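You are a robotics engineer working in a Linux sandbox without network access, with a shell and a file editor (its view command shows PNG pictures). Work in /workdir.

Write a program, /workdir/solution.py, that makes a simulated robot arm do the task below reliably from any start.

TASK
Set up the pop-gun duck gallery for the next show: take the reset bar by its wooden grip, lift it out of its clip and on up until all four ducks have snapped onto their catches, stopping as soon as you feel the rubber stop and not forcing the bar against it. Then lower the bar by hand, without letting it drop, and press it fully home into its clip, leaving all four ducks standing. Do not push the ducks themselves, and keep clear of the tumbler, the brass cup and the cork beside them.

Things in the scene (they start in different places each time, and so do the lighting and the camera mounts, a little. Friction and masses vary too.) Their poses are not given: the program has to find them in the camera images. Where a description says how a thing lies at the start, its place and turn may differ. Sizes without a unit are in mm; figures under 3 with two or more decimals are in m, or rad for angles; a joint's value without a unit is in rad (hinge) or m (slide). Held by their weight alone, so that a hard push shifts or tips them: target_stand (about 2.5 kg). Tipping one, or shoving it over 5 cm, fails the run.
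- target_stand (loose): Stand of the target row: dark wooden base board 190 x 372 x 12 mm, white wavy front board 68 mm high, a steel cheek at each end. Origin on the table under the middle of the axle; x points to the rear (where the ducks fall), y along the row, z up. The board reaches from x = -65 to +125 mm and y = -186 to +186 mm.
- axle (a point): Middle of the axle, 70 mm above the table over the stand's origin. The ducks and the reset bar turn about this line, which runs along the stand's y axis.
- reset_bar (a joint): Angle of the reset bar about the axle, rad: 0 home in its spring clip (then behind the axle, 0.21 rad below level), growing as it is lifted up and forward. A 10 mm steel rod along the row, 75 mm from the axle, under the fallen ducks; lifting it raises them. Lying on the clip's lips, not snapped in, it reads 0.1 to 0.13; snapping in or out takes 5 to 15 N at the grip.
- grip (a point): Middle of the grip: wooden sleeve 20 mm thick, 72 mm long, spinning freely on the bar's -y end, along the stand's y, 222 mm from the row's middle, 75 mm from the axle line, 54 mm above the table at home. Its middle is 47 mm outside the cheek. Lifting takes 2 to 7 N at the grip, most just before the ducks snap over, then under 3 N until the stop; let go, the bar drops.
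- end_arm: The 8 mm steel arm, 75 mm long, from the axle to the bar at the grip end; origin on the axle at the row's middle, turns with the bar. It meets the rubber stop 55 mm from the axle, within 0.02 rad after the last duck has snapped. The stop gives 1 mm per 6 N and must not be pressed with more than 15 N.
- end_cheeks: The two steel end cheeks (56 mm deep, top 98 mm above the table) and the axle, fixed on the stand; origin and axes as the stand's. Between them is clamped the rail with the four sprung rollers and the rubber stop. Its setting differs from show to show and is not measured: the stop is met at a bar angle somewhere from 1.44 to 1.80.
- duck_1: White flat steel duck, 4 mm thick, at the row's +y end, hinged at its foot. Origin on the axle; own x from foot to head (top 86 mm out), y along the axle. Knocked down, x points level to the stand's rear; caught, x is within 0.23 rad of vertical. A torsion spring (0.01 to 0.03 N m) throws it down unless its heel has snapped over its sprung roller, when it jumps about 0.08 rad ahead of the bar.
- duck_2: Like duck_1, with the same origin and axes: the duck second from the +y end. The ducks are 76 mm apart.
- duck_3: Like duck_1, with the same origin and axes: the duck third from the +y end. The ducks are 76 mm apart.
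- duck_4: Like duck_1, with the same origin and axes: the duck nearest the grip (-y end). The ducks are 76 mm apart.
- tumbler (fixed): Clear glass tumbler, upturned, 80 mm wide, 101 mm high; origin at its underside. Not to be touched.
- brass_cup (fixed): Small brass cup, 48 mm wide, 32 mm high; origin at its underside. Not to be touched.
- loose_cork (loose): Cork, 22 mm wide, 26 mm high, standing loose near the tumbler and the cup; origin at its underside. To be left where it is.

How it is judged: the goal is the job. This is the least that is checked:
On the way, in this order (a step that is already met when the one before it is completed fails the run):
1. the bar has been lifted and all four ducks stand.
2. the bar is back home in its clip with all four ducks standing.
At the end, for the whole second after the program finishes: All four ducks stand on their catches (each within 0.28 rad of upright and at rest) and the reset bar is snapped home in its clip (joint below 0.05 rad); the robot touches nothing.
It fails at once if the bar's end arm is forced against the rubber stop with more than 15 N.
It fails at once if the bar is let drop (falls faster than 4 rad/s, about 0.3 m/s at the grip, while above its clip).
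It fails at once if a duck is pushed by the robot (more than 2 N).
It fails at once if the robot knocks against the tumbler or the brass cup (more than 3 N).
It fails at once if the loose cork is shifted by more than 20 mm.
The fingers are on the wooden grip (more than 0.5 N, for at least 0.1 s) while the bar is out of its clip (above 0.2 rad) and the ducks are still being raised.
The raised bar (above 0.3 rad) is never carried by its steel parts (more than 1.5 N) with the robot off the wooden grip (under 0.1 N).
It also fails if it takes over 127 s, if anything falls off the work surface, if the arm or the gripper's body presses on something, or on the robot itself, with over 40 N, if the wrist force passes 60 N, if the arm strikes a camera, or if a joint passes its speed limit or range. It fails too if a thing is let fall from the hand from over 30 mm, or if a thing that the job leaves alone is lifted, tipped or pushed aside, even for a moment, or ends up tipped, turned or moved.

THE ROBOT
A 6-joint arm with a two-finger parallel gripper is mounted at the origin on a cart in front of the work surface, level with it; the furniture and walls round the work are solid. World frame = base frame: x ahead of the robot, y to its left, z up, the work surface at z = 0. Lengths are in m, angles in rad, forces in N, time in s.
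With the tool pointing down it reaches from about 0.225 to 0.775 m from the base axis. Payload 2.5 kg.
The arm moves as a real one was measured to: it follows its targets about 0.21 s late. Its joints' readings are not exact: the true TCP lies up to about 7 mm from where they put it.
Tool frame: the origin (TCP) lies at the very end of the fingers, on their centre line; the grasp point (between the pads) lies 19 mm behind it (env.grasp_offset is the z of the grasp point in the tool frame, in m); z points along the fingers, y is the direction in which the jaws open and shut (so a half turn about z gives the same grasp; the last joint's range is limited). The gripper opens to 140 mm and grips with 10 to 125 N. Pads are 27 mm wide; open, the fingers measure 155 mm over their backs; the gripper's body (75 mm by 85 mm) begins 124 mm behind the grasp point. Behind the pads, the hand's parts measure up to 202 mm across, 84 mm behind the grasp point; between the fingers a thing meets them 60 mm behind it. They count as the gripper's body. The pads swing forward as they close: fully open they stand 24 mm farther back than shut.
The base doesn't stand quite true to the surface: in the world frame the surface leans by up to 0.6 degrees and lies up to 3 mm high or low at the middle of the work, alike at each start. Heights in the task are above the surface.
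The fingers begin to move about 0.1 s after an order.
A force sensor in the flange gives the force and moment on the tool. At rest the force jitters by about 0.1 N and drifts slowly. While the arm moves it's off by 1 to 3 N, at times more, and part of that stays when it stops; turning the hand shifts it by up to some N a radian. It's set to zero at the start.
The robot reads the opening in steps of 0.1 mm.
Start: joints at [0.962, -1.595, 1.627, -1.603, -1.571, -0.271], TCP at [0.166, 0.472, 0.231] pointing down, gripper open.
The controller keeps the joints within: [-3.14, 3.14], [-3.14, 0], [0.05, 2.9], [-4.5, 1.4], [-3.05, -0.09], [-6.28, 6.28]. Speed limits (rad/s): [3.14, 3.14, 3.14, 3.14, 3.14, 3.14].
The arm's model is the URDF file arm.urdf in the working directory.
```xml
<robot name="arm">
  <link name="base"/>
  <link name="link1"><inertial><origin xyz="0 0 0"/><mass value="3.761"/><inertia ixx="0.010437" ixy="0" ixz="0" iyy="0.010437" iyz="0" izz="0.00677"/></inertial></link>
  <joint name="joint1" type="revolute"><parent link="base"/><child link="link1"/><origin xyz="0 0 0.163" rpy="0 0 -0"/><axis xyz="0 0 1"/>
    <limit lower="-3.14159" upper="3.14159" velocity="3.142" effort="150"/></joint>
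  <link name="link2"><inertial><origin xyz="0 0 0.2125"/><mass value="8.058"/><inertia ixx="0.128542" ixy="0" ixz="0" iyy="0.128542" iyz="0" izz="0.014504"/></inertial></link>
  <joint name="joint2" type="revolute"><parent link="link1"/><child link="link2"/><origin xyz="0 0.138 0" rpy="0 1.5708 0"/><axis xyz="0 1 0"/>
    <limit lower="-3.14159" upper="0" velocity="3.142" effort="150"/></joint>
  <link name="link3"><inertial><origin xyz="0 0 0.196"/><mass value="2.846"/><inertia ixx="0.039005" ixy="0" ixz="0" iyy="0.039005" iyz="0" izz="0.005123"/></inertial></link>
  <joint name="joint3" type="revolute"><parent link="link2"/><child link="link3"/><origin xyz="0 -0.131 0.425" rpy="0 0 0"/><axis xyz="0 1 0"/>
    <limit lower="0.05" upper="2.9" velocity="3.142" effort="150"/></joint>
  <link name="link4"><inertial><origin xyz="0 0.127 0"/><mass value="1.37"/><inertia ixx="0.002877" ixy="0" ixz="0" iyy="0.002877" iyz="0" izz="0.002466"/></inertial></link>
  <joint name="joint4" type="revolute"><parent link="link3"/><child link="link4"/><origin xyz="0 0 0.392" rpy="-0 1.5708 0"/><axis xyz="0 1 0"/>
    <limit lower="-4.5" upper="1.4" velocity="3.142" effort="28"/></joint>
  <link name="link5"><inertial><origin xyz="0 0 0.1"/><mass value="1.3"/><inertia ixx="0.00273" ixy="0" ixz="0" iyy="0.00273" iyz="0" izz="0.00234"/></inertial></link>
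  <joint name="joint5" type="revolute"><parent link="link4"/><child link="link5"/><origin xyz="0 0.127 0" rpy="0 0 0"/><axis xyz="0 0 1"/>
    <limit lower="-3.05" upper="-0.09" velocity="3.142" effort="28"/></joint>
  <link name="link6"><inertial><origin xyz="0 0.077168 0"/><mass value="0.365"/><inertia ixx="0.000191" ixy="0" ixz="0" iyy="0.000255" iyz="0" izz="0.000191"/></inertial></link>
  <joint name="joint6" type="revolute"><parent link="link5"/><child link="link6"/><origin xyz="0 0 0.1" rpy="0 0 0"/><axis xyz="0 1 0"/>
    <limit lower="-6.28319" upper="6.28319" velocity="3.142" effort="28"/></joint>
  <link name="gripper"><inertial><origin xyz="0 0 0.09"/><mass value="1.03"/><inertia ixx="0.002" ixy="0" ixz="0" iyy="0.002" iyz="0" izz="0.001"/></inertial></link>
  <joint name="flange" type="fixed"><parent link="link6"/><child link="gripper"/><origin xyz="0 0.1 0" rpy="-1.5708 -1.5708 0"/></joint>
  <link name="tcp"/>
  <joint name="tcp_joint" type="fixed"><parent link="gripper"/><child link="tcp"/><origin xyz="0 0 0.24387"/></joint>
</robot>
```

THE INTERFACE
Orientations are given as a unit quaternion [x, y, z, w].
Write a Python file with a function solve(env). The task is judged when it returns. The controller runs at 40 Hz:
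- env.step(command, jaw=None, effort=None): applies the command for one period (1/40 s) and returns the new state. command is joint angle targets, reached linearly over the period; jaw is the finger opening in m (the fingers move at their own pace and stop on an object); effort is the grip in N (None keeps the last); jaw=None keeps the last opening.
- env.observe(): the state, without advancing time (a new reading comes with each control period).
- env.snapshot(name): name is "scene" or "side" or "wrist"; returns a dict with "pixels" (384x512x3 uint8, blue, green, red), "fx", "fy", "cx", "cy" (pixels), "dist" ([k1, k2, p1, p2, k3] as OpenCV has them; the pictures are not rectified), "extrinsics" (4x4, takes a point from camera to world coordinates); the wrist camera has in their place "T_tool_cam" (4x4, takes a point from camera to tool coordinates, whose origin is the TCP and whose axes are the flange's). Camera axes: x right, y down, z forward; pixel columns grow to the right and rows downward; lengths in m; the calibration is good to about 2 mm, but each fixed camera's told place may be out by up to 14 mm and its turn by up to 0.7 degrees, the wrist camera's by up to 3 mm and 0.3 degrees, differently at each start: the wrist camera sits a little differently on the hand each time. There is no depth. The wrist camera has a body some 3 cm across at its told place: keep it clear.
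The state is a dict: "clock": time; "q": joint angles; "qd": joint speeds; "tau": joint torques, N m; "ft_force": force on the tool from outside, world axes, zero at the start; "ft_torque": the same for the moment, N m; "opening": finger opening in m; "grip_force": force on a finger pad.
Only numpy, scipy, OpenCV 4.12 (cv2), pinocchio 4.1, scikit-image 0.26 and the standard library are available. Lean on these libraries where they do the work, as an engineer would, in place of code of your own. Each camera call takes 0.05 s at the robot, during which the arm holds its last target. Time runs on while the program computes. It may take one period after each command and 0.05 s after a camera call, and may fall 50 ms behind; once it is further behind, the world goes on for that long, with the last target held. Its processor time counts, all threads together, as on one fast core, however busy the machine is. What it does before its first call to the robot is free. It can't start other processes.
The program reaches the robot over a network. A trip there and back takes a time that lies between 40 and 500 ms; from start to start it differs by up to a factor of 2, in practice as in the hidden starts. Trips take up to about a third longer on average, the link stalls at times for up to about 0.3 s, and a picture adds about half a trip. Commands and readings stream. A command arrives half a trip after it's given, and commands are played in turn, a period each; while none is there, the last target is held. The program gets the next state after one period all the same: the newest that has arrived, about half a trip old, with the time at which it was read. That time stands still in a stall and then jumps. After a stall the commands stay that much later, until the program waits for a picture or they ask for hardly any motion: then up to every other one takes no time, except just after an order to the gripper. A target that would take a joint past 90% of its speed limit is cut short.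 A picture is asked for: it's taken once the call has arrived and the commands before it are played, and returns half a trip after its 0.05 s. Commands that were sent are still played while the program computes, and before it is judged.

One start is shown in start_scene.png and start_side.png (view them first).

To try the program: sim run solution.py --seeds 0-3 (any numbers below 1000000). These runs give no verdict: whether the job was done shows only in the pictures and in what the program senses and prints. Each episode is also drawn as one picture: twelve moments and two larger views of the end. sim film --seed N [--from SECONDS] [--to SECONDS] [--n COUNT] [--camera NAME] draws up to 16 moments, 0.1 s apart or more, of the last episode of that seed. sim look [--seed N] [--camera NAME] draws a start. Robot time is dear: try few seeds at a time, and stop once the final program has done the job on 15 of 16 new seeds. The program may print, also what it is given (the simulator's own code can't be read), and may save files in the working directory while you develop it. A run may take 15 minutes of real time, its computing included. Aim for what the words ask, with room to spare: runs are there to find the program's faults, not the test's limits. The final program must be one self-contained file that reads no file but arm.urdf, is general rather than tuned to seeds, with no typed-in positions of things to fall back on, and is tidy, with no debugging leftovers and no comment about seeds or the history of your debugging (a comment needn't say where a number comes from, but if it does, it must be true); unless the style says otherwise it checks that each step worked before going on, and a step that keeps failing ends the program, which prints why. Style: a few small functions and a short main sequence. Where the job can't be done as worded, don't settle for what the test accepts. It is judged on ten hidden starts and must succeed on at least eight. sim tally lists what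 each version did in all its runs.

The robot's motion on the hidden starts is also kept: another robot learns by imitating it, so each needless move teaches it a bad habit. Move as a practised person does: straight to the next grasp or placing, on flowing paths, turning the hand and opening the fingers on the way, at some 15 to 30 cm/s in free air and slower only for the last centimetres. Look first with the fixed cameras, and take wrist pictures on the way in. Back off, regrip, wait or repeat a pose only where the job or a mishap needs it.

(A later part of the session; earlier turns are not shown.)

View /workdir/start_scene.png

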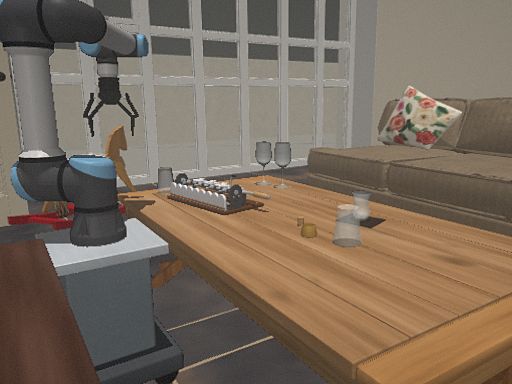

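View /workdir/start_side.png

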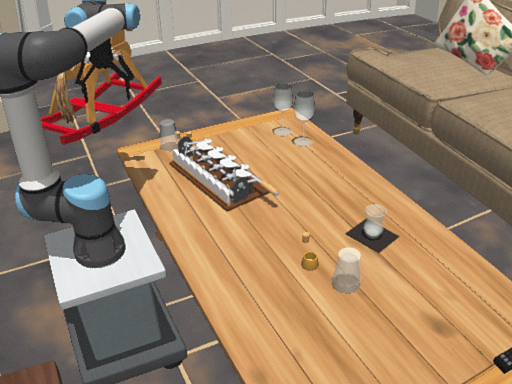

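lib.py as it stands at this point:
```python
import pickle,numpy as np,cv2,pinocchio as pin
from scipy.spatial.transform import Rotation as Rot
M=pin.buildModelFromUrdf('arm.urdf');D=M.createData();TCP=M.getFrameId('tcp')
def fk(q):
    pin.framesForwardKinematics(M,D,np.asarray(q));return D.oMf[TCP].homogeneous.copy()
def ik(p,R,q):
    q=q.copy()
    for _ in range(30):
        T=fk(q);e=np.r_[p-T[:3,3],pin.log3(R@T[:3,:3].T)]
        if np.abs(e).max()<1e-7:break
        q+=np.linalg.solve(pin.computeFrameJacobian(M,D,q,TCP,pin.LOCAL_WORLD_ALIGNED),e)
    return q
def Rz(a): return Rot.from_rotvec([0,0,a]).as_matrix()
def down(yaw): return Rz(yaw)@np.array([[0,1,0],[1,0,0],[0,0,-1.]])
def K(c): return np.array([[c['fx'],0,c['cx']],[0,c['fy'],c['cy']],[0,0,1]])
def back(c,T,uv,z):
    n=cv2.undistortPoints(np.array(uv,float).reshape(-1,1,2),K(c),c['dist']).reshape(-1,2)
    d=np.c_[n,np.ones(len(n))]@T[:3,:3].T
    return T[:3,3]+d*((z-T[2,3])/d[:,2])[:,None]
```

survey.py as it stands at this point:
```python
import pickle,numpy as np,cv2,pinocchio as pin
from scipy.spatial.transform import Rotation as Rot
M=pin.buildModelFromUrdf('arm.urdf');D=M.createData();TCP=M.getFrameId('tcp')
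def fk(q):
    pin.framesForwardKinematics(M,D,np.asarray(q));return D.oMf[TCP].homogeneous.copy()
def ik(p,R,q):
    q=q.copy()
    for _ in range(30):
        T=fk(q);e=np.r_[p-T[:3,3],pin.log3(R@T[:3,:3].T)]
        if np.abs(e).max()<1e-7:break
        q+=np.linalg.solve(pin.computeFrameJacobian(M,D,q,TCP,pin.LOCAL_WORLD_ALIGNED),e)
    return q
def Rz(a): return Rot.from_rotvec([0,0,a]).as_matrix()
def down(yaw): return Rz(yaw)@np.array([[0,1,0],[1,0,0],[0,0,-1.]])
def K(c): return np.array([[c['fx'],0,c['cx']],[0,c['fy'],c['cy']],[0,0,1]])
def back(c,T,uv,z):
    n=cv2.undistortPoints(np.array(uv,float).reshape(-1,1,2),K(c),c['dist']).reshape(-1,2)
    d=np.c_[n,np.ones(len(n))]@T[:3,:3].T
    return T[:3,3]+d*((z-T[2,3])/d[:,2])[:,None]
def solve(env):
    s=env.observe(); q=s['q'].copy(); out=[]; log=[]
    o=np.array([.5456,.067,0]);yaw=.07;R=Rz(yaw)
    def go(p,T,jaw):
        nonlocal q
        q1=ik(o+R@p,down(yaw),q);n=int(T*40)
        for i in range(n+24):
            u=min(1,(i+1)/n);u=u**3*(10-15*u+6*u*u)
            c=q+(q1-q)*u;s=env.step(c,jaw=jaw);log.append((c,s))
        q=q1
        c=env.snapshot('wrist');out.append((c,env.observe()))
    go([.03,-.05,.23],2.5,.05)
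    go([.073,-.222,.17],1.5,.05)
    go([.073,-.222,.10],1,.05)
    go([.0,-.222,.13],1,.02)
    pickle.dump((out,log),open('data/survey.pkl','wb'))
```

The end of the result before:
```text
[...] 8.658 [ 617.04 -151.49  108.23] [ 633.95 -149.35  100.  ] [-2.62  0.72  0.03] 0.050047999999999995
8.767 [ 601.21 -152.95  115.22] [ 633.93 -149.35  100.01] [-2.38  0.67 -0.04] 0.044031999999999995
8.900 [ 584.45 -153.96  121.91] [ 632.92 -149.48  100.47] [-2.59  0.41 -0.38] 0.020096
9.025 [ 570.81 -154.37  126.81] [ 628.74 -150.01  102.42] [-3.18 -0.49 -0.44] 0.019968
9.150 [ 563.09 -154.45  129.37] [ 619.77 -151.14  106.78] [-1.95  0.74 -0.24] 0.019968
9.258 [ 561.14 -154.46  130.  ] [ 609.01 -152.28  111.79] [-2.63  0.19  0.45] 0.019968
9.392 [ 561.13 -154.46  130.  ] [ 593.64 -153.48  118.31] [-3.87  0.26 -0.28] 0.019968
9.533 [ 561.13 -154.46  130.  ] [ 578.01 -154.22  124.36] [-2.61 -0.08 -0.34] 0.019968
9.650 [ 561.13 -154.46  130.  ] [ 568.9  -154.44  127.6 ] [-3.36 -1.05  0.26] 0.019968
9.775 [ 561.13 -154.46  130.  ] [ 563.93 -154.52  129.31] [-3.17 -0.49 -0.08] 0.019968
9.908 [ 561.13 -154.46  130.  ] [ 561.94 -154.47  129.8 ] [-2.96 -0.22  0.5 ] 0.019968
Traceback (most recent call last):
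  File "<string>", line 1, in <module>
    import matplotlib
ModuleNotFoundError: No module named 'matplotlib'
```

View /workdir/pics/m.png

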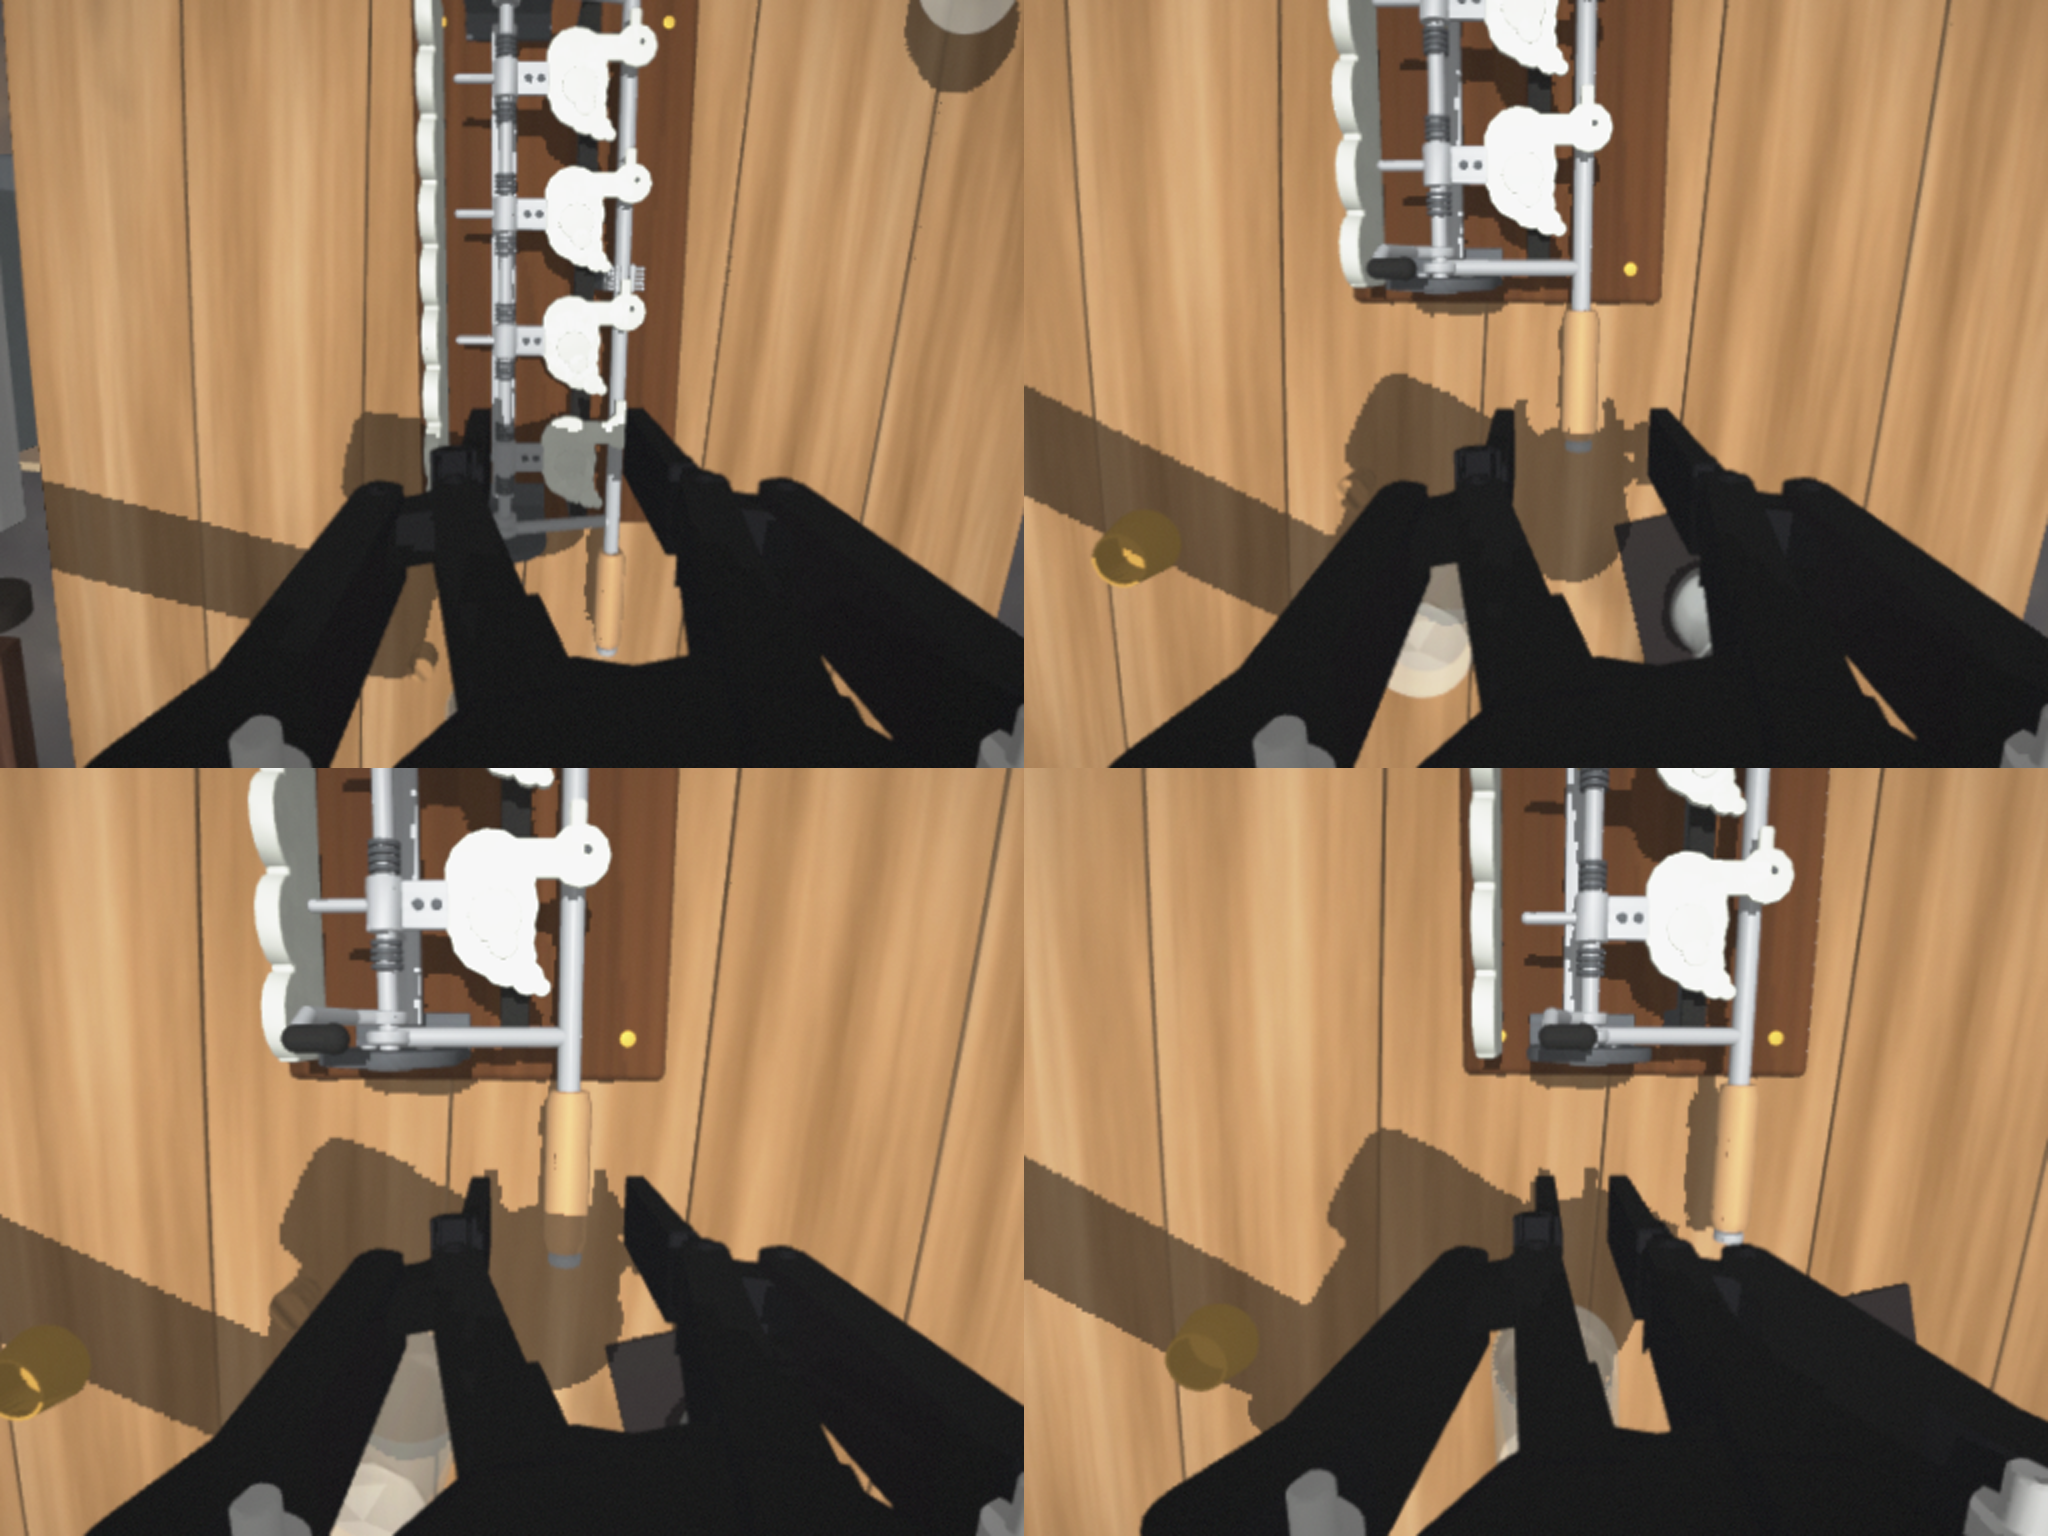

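```bash
cd /workdir; cat > tri.py <<'E'
from lib import *
np.set_printoptions(precision=1,suppress=True,linewidth=150)
o,l=pickle.load(open('data/survey.pkl','rb'))
Ts=[fk(s['q'])@c['T_tool_cam'] for c,s in o]
off=[(0,0),(1024,0),(0,768),(1024,768)]
def tri(obs):
    A=np.zeros((3,3));b=np.zeros(3)
    for i,uv in obs.items():
        uv=(np.array(uv)-off[i]-.5)/2
        d=back(o[i][0],Ts[i],uv,0)[0]-Ts[i][:3,3];d/=np.linalg.norm(d);P=np.eye(3)-np.outer(d,d);A+=P;b+=P@Ts[i][:3,3]
    return np.linalg.solve(A,b)
eye=tri({1:(1594.5,123),2:(588,849),3:(1774.5,870.5)});print(eye*1e3)
screw=tri({1:(1630,269),2:(627.5,1039),3:(1775.5,1038)});print(screw*1e3)
sh=tri({0:(611,552),1:(1581,311),2:(569,1092),3:(1738,1084)});print(sh*1e3)
e=back(o[0][0],Ts[0],np.array([(642,41),(637,180),(632,309)])/2,eye[2]);print(e*1e3)
y=e[0]-eye;yaw=np.arctan2(-y[0],y[1]);print(yaw,np.linalg.norm(y))
org=sh-Rz(yaw)@[.07335,-.186,.0544];org[2]=eye[2]-.072;print(org*1e3)
for n,p in dict(eye=eye,screw=screw,stopR=tri({1:(1417,268),2:(349,1039),3:(1597,1037)}),stopL=tri({1:(1367,268),2:(282,1038),3:(1539,1037)}),heel=tri({1:(1377,164),2:(308,905),3:(1522,917)})).items(): print(n,Rz(yaw).T@(p-org)*1e3)
def ortho(i,z,xr=(-70,130),yr=(-270,-50),k=4):
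    X,Y=np.meshgrid(np.arange(xr[0],xr[1],1/k),np.arange(yr[1],yr[0],-1/k))
    P=np.c_[X.ravel(),Y.ravel(),np.full(X.size,z)]/1e3@Rz(yaw).T+org
    P=(P-Ts[i][:3,3])@Ts[i][:3,:3];c=o[i][0]
    uv=cv2.projectPoints(P,np.zeros(3),np.zeros(3),K(c),c['dist'])[0].reshape(*X.shape,2).astype('f4')
    im=cv2.remap(c['pixels'],uv,None,cv2.INTER_CUBIC)
    for x in range(xr[0],xr[1],10):
        for y in range(yr[0],yr[1],10): cv2.circle(im,((x-xr[0])*k,(yr[1]-y)*k),1,(255,0,0),-1)
        cv2.putText(im,str(x),((x-xr[0])*k-8,12),0,.35,(0,255,0))
    for y in range(yr[0],yr[1],10): cv2.putText(im,str(y),(0,(yr[1]-y)*k+3),0,.35,(0,0,0))
    return im
cv2.imwrite('pics/m.png',np.vstack([np.hstack([ortho(2,72),ortho(2,54.4)]),np.hstack([ortho(3,72),ortho(2,12)])]))
E
python3 tri.py
```

View /workdir/pics/m.png

```text
[638.4 -15.9  78. ]
[671.5 -85.   18.4]
[ 640.9 -108.9   60.7]
[[625.1 212.2  78. ]
 [630.2 136.   78. ]
 [635.2  60.2  78. ]]
0.05783352440543098 0.22844205533491607
[557.   72.6   6. ]
eye [ 76.1 -93.   72. ]
screw [ 105.2 -164.    12.5]
stopR [  -2.5 -163.2  123.4]
stopL [ -23.5 -163.3  124.2]
heel [ -31.3 -113.1   68.9]
```

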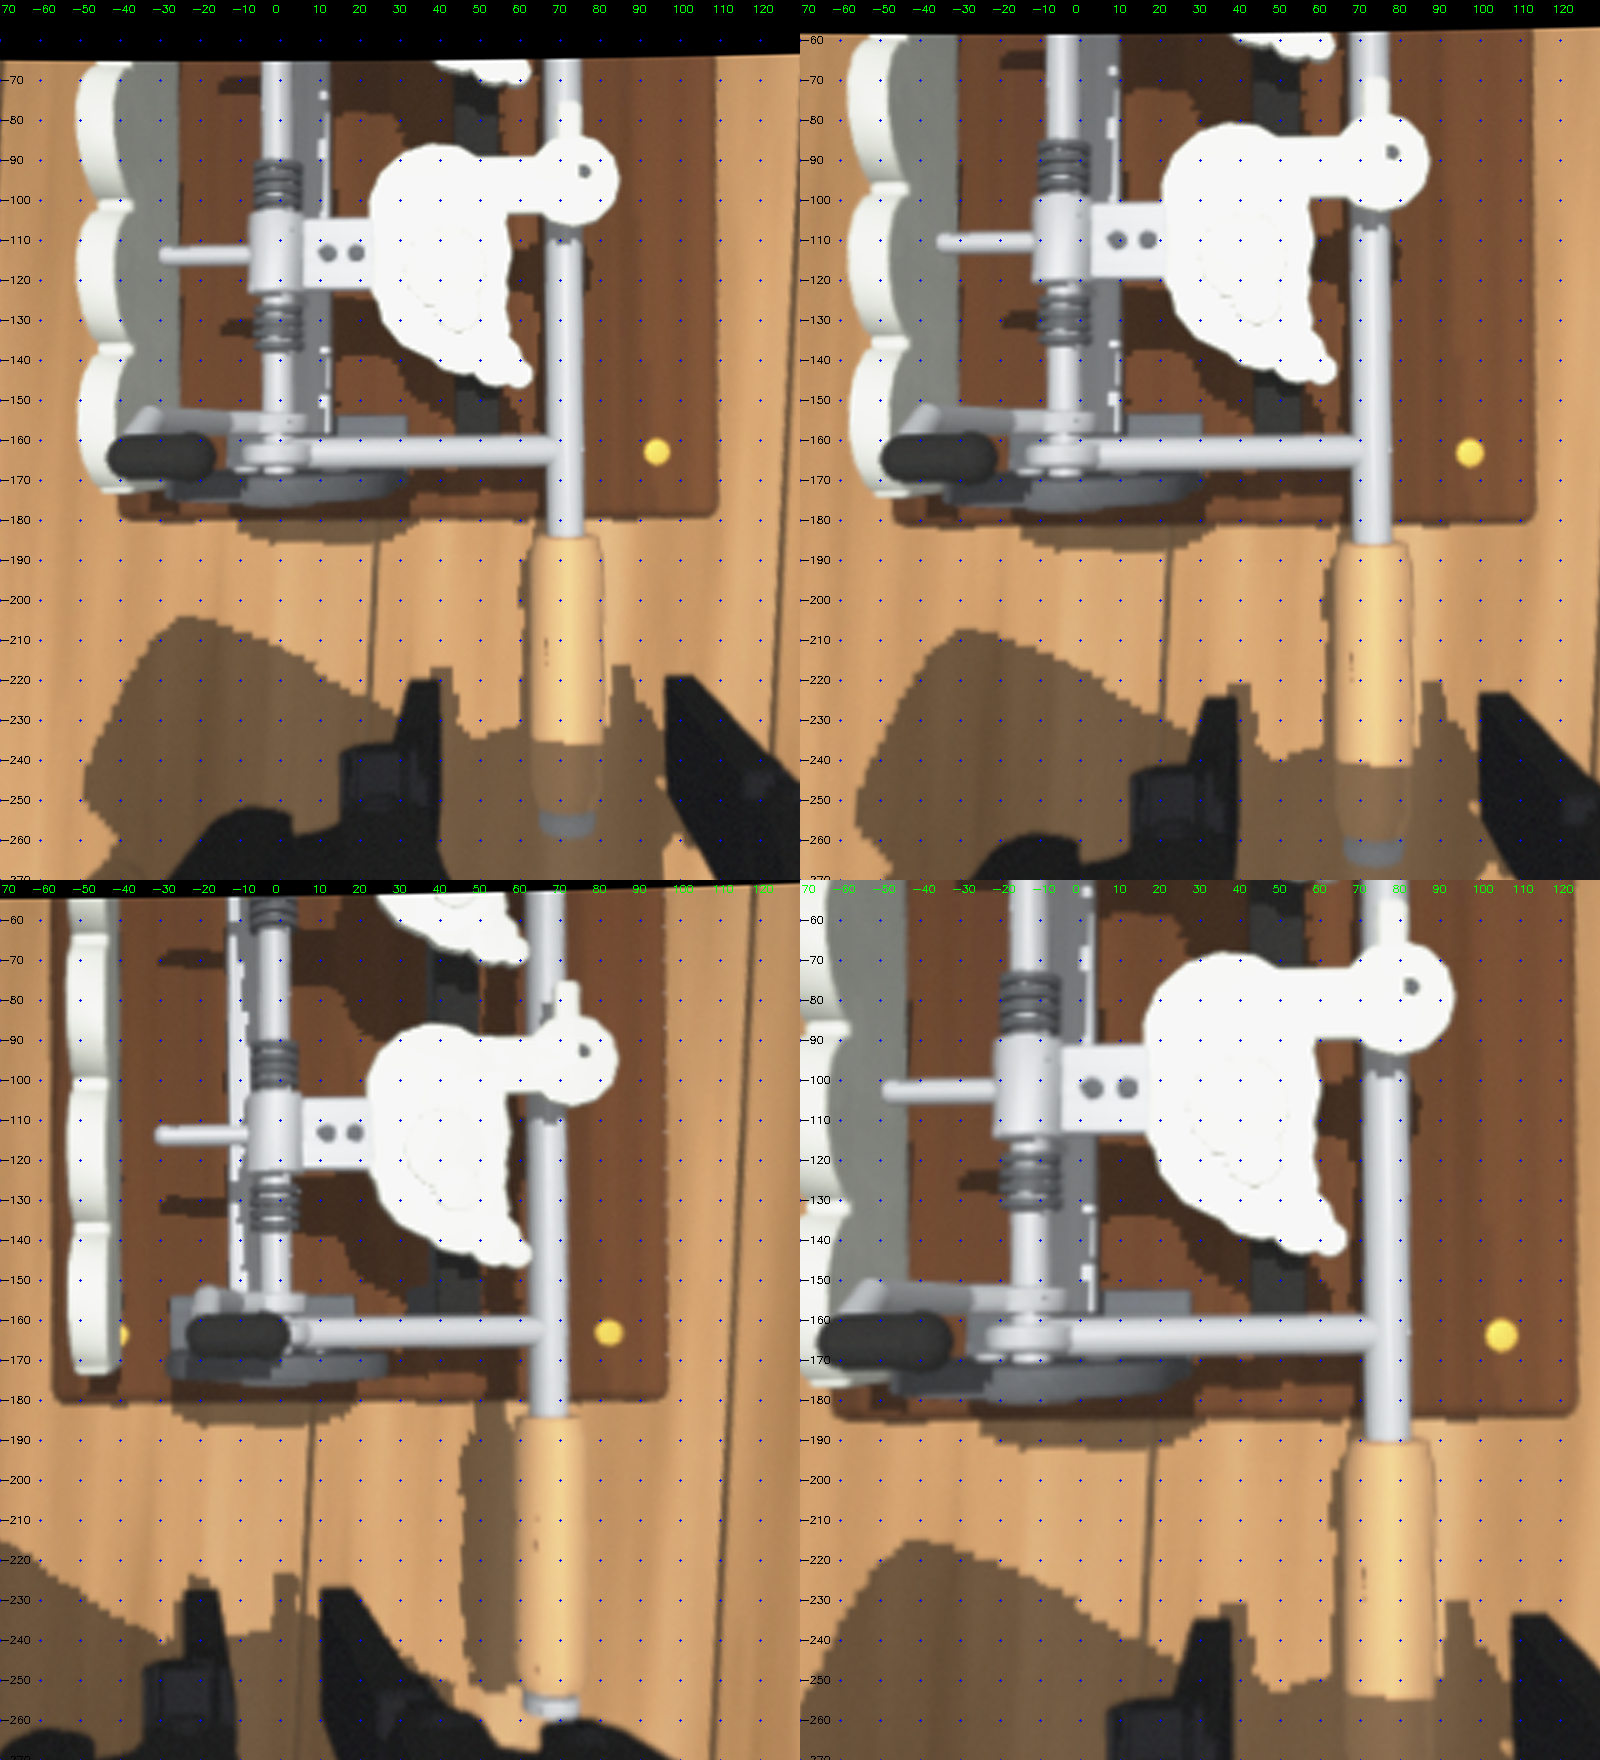

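```bash
cd /workdir; cat > part_vision.py <<'E'
"""Reset the duck gallery: lift the bar by its grip to the rubber stop, then press it home."""
import cv2
import numpy as np
import pinocchio as pin
from scipy.ndimage import gaussian_filter1d, map_coordinates
from scipy.optimize import least_squares

cv2.setNumThreads(1)
MM = 1e-3

# The stand, in its own frame.
AXLE_Z = 70 * MM
BAR_RADIUS = 75 * MM
HOME_DIP = 0.21
GRIP_Y = -222 * MM
END_ARM_Y = -164 * MM
STOP_RADIUS = 55 * MM
STOP_RANGE = (1.44, 1.80)
BOARD_Z = 12 * MM
DUCK_Z = 72 * MM  # upper face of a fallen duck
DUCK_YS = np.array([114, 38, -38, -114]) * MM
DUCK_OUTLINE = MM * np.array([
    (6, -9), (23.5, -9), (26, -18), (32, -25.5), (39, -29), (50, -32), (60, -33.5), (63, -30),
    (57, -20), (57, 10), (66, 10), (73, 7), (81, 10), (85, 18), (81, 26.5), (73, 30), (64, 24),
    (50, 24), (40, 27), (32, 25.5), (25, 20), (22.5, 9), (6, 9)])


class Failure(Exception):
    """A step did not work, and the job cannot go on."""


# ---------------------------------------------------------------- geometry

def frame(position, yaw):
    return pin.SE3(pin.rpy.rpyToMatrix(0.0, 0.0, float(yaw)), np.array(position, float)).homogeneous


def yaw_of(pose):
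    return np.arctan2(pose[1, 0], pose[0, 0])


def transform(pose, points):
    return np.asarray(points) @ pose[:3, :3].T + pose[:3, 3]


def radial(angle):
    """Direction from the axle to the bar at this bar angle, in the stand's frame."""
    return np.array([np.cos(angle - HOME_DIP), 0.0, np.sin(angle - HOME_DIP)])


def tangent(angle):
    return radial(angle + np.pi / 2)


def bar_point(angle, y=GRIP_Y, radius=BAR_RADIUS):
    return np.array([0.0, y, AXLE_Z]) + radius * radial(angle)


# ------------------------------------------------------------------ vision

class View:
    """A picture, with the pose of the camera that took it."""

    def __init__(self, shot, pose):
        self.shot, self.pose = shot, pose
        self.blue, self.green, self.red = cv2.split(np.log(shot["pixels"].astype(np.float32) + 10))

    def sample(self, image, points):
        """Values of an image where the 3D points appear; NaN outside the picture."""
        shot = self.shot
        local = transform(np.linalg.inv(self.pose), points)
        x, y = local[..., 0] / local[..., 2], local[..., 1] / local[..., 2]
        k1, k2, p1, p2, k3 = shot["dist"]
        r2 = np.minimum(x * x + y * y, 1.5)
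        gain = 1 + r2 * (k1 + r2 * (k2 + r2 * k3)) + 2 * (p1 * y + p2 * x)
        column = shot["fx"] * (x * gain + p2 * r2) + shot["cx"]
        row = shot["fy"] * (y * gain + p1 * r2) + shot["cy"]
        return map_coordinates(image, [row, column], order=1, cval=np.nan)

    def whiteness(self):
        """1 on white paint and bright steel, lit or shaded; 0 on wood and dark parts."""
        colourless = np.clip((0.35 - np.abs(self.red - self.blue)) / 0.2, 0, 1)
        return colourless * np.clip((self.blue - 4.4) / 0.9, 0, 1)

    def darkness(self):
        return np.clip((5.2 - self.green) / 0.7, 0, 1)

    def edge_offsets(self, image, points, normals, reach):
        """How far along each normal the image falls most steeply; NaN where there is no edge."""
        pitch = 0.1 * MM
        steps = np.arange(-reach, reach, pitch)
        profiles = self.sample(image, points[:, None] + steps[:, None] * normals[:, None])
        fall = -gaussian_filter1d(profiles, 0.6 * MM / pitch, order=1, mode="nearest") / pitch
        return np.where(fall.max(axis=1) > 0.12 / MM, steps[fall.argmax(axis=1)], np.nan)


def box(x0, x1, y0, y1):
    return MM * np.array([(x0, y0), (x1, y0), (x1, y1), (x0, y1)])


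def match_stand(view, centre, reach, yaws, cell):
    """Match plan drawings of the stand against the picture as seen from above.

    Searches within `reach` of `centre`; returns the best pose and its score (at most 1).
    """
    bright = [DUCK_OUTLINE + (0, y) for y in DUCK_YS] + [
        box(-54, -42, -172, 172), box(-4, 4, -168, 168), box(0, 73, -168, -160)]
    layers = [(view.whiteness(), DUCK_Z, bright, 0.7),
              (np.maximum(view.darkness(), view.whiteness()), BOARD_Z, [box(-65, 125, -186, 186)], 0.3)]
    half, span = round(0.24 / cell), round(reach / cell)
    ticks = cell * np.arange(-half - span, half + span + 1)
    x, y = np.meshgrid(centre[0] + ticks, centre[1] + ticks)
    scores = np.zeros((len(yaws), 2 * span + 1, 2 * span + 1), np.float32)
    for image, z, shapes, weight in layers:
        plan = np.nan_to_num(view.sample(image, np.dstack([x, y, np.full_like(x, z)])))
        for score, yaw in zip(scores, yaws):
            turn = frame((0, 0, 0), yaw)[:2, :2]
            drawing = np.zeros((2 * half + 1, 2 * half + 1), np.uint8)
            for shape in shapes:
                corners = np.round(16 * (shape @ turn.T / cell + half)).astype(np.int32)
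                cv2.fillPoly(drawing, [corners], 1, shift=4)
            score += weight * cv2.matchTemplate(plan, drawing.astype(np.float32), cv2.TM_CCOEFF_NORMED)
    best, row, column = np.unravel_index(scores.argmax(), scores.shape)
    return frame((x[0, column + half], y[row + half, 0], 0), yaws[best]), scores.max()


def stand_edges():
    """Points on the outlines of the bright parts of the knocked-down row, and outward normals."""
    lines = []  # start, end, distance of the outline to the right of that line
    rods = [(bar_point(0, -183 * MM), bar_point(0, -171 * MM), 5 * MM),
            (bar_point(0, END_ARM_Y, 35 * MM), bar_point(0, END_ARM_Y, 65 * MM), 4 * MM)]
    for y in DUCK_YS:
        corners = np.c_[DUCK_OUTLINE + (0, y), np.full(len(DUCK_OUTLINE), DUCK_Z)]
        lines += [(a, b, 0) for a, b in zip(corners, corners[1:])]
        lines.append(((-31 * MM, y + MM, AXLE_Z), (-31 * MM, y - MM, AXLE_Z), 0))
        rods.append(((-28 * MM, y, AXLE_Z), (-14 * MM, y, AXLE_Z), 2.5 * MM))
        rods.append((bar_point(0, y - 28 * MM), bar_point(0, y + 4 * MM), 5 * MM))
    lines += rods + [(b, a, radius) for a, b, radius in rods]
    points, normals = [], []
    for a, b, radius in lines:
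        along = np.subtract(b, a)
        normal = np.cross(along, (0, 0, 1)) / np.linalg.norm(along[:2])
        count = int(np.ceil(np.linalg.norm(along) / (3 * MM)))
        points += [a + along * (i + 0.5) / count + radius * normal for i in range(count)]
        normals += [normal] * count
    return np.array(points), np.array(normals)


EDGE_POINTS, EDGE_NORMALS = stand_edges()


def fit_stand(view, stand):
    """Refine the stand's position, height and yaw on the edges in a close picture."""
    for reach in (5 * MM, 3 * MM, 2.5 * MM):
        points, normals = transform(stand, EDGE_POINTS), EDGE_NORMALS @ stand[:3, :3].T
        offsets = view.edge_offsets(view.blue, points, normals, reach)
        seen = np.isfinite(offsets)
        if seen.sum() < 80:
            raise Failure("the wrist camera sees too little of the stand")
        points, normals, offsets = points[seen], normals[seen], offsets[seen]
        rays = points - view.pose[:3, 3]
        # Edge shift per unit of x, y, z, yaw, and of the blur that widens bright parts.
        effects = np.c_[normals[:, :2], -np.sum(rays * normals, axis=1) / rays[:, 2],
                        np.cross(points - stand[:3, 3], normals)[:, 2], np.ones(len(points))]
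        fit = least_squares(lambda change: (effects @ change - offsets) / MM, np.zeros(5),
                            lambda _: effects / MM, loss="soft_l1", f_scale=0.3, x_scale=MM)
        stand = frame(stand[:3, 3] + fit.x[:3], yaw_of(stand) + fit.x[3])
    if np.median(np.abs(fit.fun)) > 0.5:
        raise Failure("the wrist picture does not fit the stand")
    return stand


def wrist_mount(shot, opening):
    """The wrist camera's pose on the hand, shifted so that the fingertips appear where they are."""
    mount = np.array(shot["T_tool_cam"])
    view = View(shot, mount)
    shifts = []
    for side in (-1, 1):
        tips = np.array([(x * MM, side * opening / 2, -MM) for x in range(-6, 9)])
        outward = np.tile((0, side, 0), (len(tips), 1))
        shifts.append(side * np.nanmedian(view.edge_offsets(view.red, tips, outward, 8 * MM)))
    if not abs(shifts[0] - shifts[1]) < 4 * MM:
        raise Failure("the fingertips are not recognised in the wrist picture")
    return frame((0, -np.mean(shifts), 0), 0) @ mount


def sight_stop(view, stand):
    """Range of bar angles in which to expect the stop, from where its black rubber is seen."""
    angles = np.arange(STOP_RANGE[0] - 0.04, STOP_RANGE[1] + 0.04, 0.005)

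    def brightness(distances):
        """On the rubber's centre line, at these distances in mm ahead of the end arm's."""
        points = [bar_point(a, END_ARM_Y, STOP_RADIUS) + np.outer(distances, MM * tangent(a)) for a in angles]
        return view.sample(view.red, transform(stand, points))

    inside, beyond = brightness(np.arange(4.5, 25)), brightness([0.5, 1.5, 2.5, 3.5, 25.5, 26.5, 27.5, 28.5])
    contrast = 8 * beyond.mean(axis=1) - 21 * inside.mean(axis=1)
    return angles[contrast.argmax()], inside.mean(axis=1)[contrast.argmax()], beyond.mean(axis=1)[contrast.argmax()]

E
cat > t1.py <<'E'
from part_vision import *
import lib,pickle,time
np.set_printoptions(precision=1,suppress=True,linewidth=150)
def draw(c,T,stand,k=2):
    im=cv2.resize(c['pixels'],None,fx=k,fy=k,interpolation=cv2.INTER_CUBIC)
    P=transform(np.linalg.inv(T)@stand,np.vstack([EDGE_POINTS,bar_point(0)]))
    for u,v in cv2.projectPoints(P,np.zeros(3),np.zeros(3),lib.K(c),c['dist'])[0][:,0]: cv2.circle(im,(int(round(u*k+(k-1)/2)),int(round(v*k+(k-1)/2))),0 if 'extrinsics' in c else 1,(0,0,255),-1)
    return im
if __name__=='__main__':
  ims=[]
  for i in range(8):
    c=pickle.load(open(f'data/s{i}.pkl','rb'))['side'];t=time.process_time()
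    v=View(c,c['extrinsics']);st,sc=match_stand(v,(.5,0),.45,np.radians(np.arange(-180,180,6)),.008);t=time.process_time()-t
    _,sc2=match_stand(v,(.5,0),.45,yaw_of(st)+np.radians(np.arange(30,330,6)),.008)
    st1,sc1=match_stand(v,st[:2,3],.02,yaw_of(st)+np.radians(np.arange(-6,6.1,1.5)),.004)
    print(i,st[:2,3]*1e3,np.degrees(yaw_of(st)),sc,sc2,t,st1[:2,3]*1e3,np.degrees(yaw_of(st1)),sc1)
    if i==0:s0=st1
    ims.append(draw(c,v.pose,st1,3)[300:700,400:1050])
  o,l=pickle.load(open('data/survey.pkl','rb'))
  for c,s in o:
    t=time.process_time()
    try:m=wrist_mount(c,s['opening'])
    except Failure as e: print(e);m=c['T_tool_cam']
    v=View(c,lib.fk(s['q'])@m)
    st,sc=match_stand(v,s0[:2,3],.05,yaw_of(s0)+np.radians(np.arange(-6,6.1,2)),.003)
    st2=fit_stand(v,st)
    print((m-c['T_tool_cam'])[1,3],st[:3,3]*1e3,np.degrees(yaw_of(st)),sc,st2[:3,3]*1e3,np.degrees(yaw_of(st2)),transform(st2,bar_point(0))*1e3,sight_stop(v,st2),time.process_time()-t)
    ims.append(draw(c,v.pose,st2)[:400,200:850])
  cv2.imwrite('pics/m.png',np.vstack([np.hstack(ims[i:i+3]) for i in (0,3,6,9)]))
E
python3 t1.py
```

View /workdir/pics/m.png

```text
0 [540.  64.] 6.000000000000001 0.6823143 0.50301015 0.04905258800000001 [540.  64.] 4.5 0.7054024
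1 [428. 184.] 35.99999999999999 0.66128963 0.44750798 0.041155612000000064 [428. 184.] 35.99999999999999 0.6452178
2 [436. 224.] 6.000000000000001 0.6997854 0.5167805 0.04294070300000019 [432. 224.] 6.000000000000001 0.70191175
3 [612.  48.] -11.999999999999998 0.7076002 0.49965906 0.04344055400000002 [608.  48.] -11.999999999999995 0.70030403
4 [540. 120.] 6.000000000000001 0.72982985 0.5021494 0.04914019799999991 [536. 124.] 7.500000000000001 0.74480426
5 [588. 176.] 6.000000000000001 0.6814222 0.47189543 0.04589116500000001 [592. 180.] 4.5 0.71051204
6 [628. 160.] -24.000000000000004 0.6929774 0.5484192 0.045672005000000127 [624. 160.] -22.500000000000004 0.7289206
7 [460. 232.] -24.000000000000004 0.7488836 0.5412475 0.04613106499999997 [456. 232.] -24.000000000000004 0.77165186
-0.0023999999999999855 [555.  73.   0.] 4.5 0.75239205 [554.5  73.9   5.1] 3.611365318568046 [ 641.7 -143.    59.4] (np.float64(1.6049999999999955), np.float32(3.5666087), np.float32(4.3405814)) 0.044343952999999825
-0.002299999999999986 [552.  73.   0.] 4.5 0.47896588 [553.6  73.    4.9] 3.608565514746585 [ 640.8 -143.9   59.3] (np.float64(1.7499999999999925), np.float32(4.170305), np.float32(4.9382687)) 0.03645331800000018
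-0.002249999999999988 [552.  73.   0.] 4.5 0.41669855 [553.9  73.4   4.3] 3.470682103220322 [ 640.6 -143.7   58.7] (np.float64(1.7499999999999925), np.float32(4.186736), np.float32(5.074403)) 0.03596459799999985
-0.0029499999999999804 [555.  76.   0.] 2.5 0.44590697 [552.8  73.1   5.1] 3.6774617083311387 [ 640.2 -143.7   59.5] (np.float64(1.7549999999999923), np.float32(4.1936364), np.float32(4.9912767)) 0.037766858999999986
```

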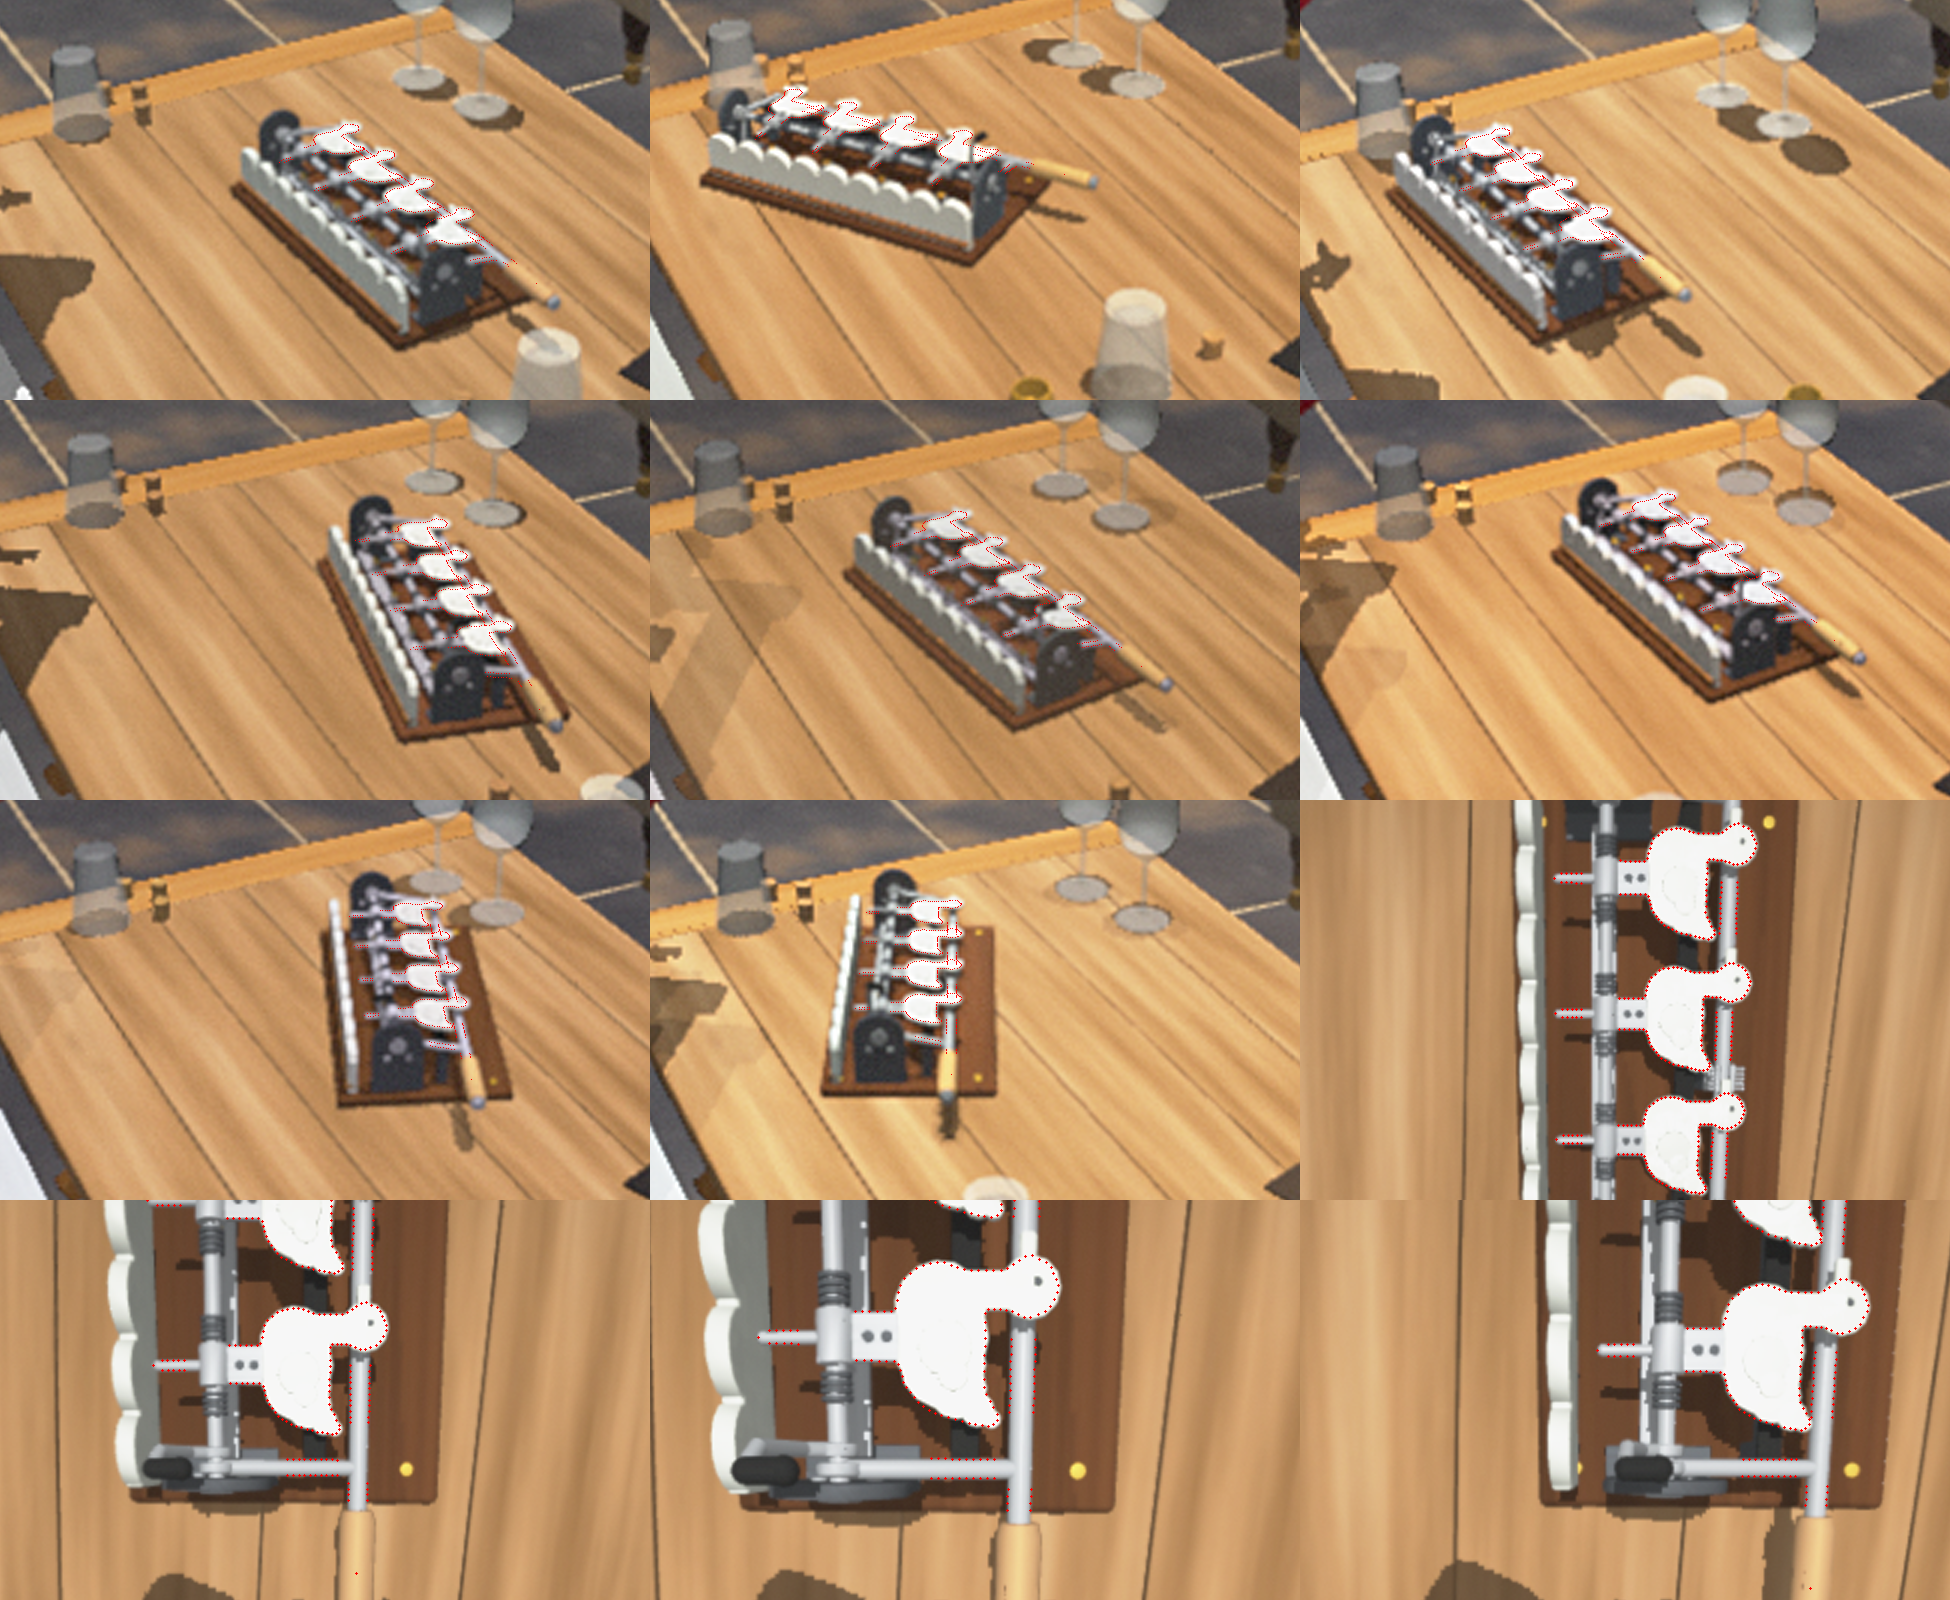

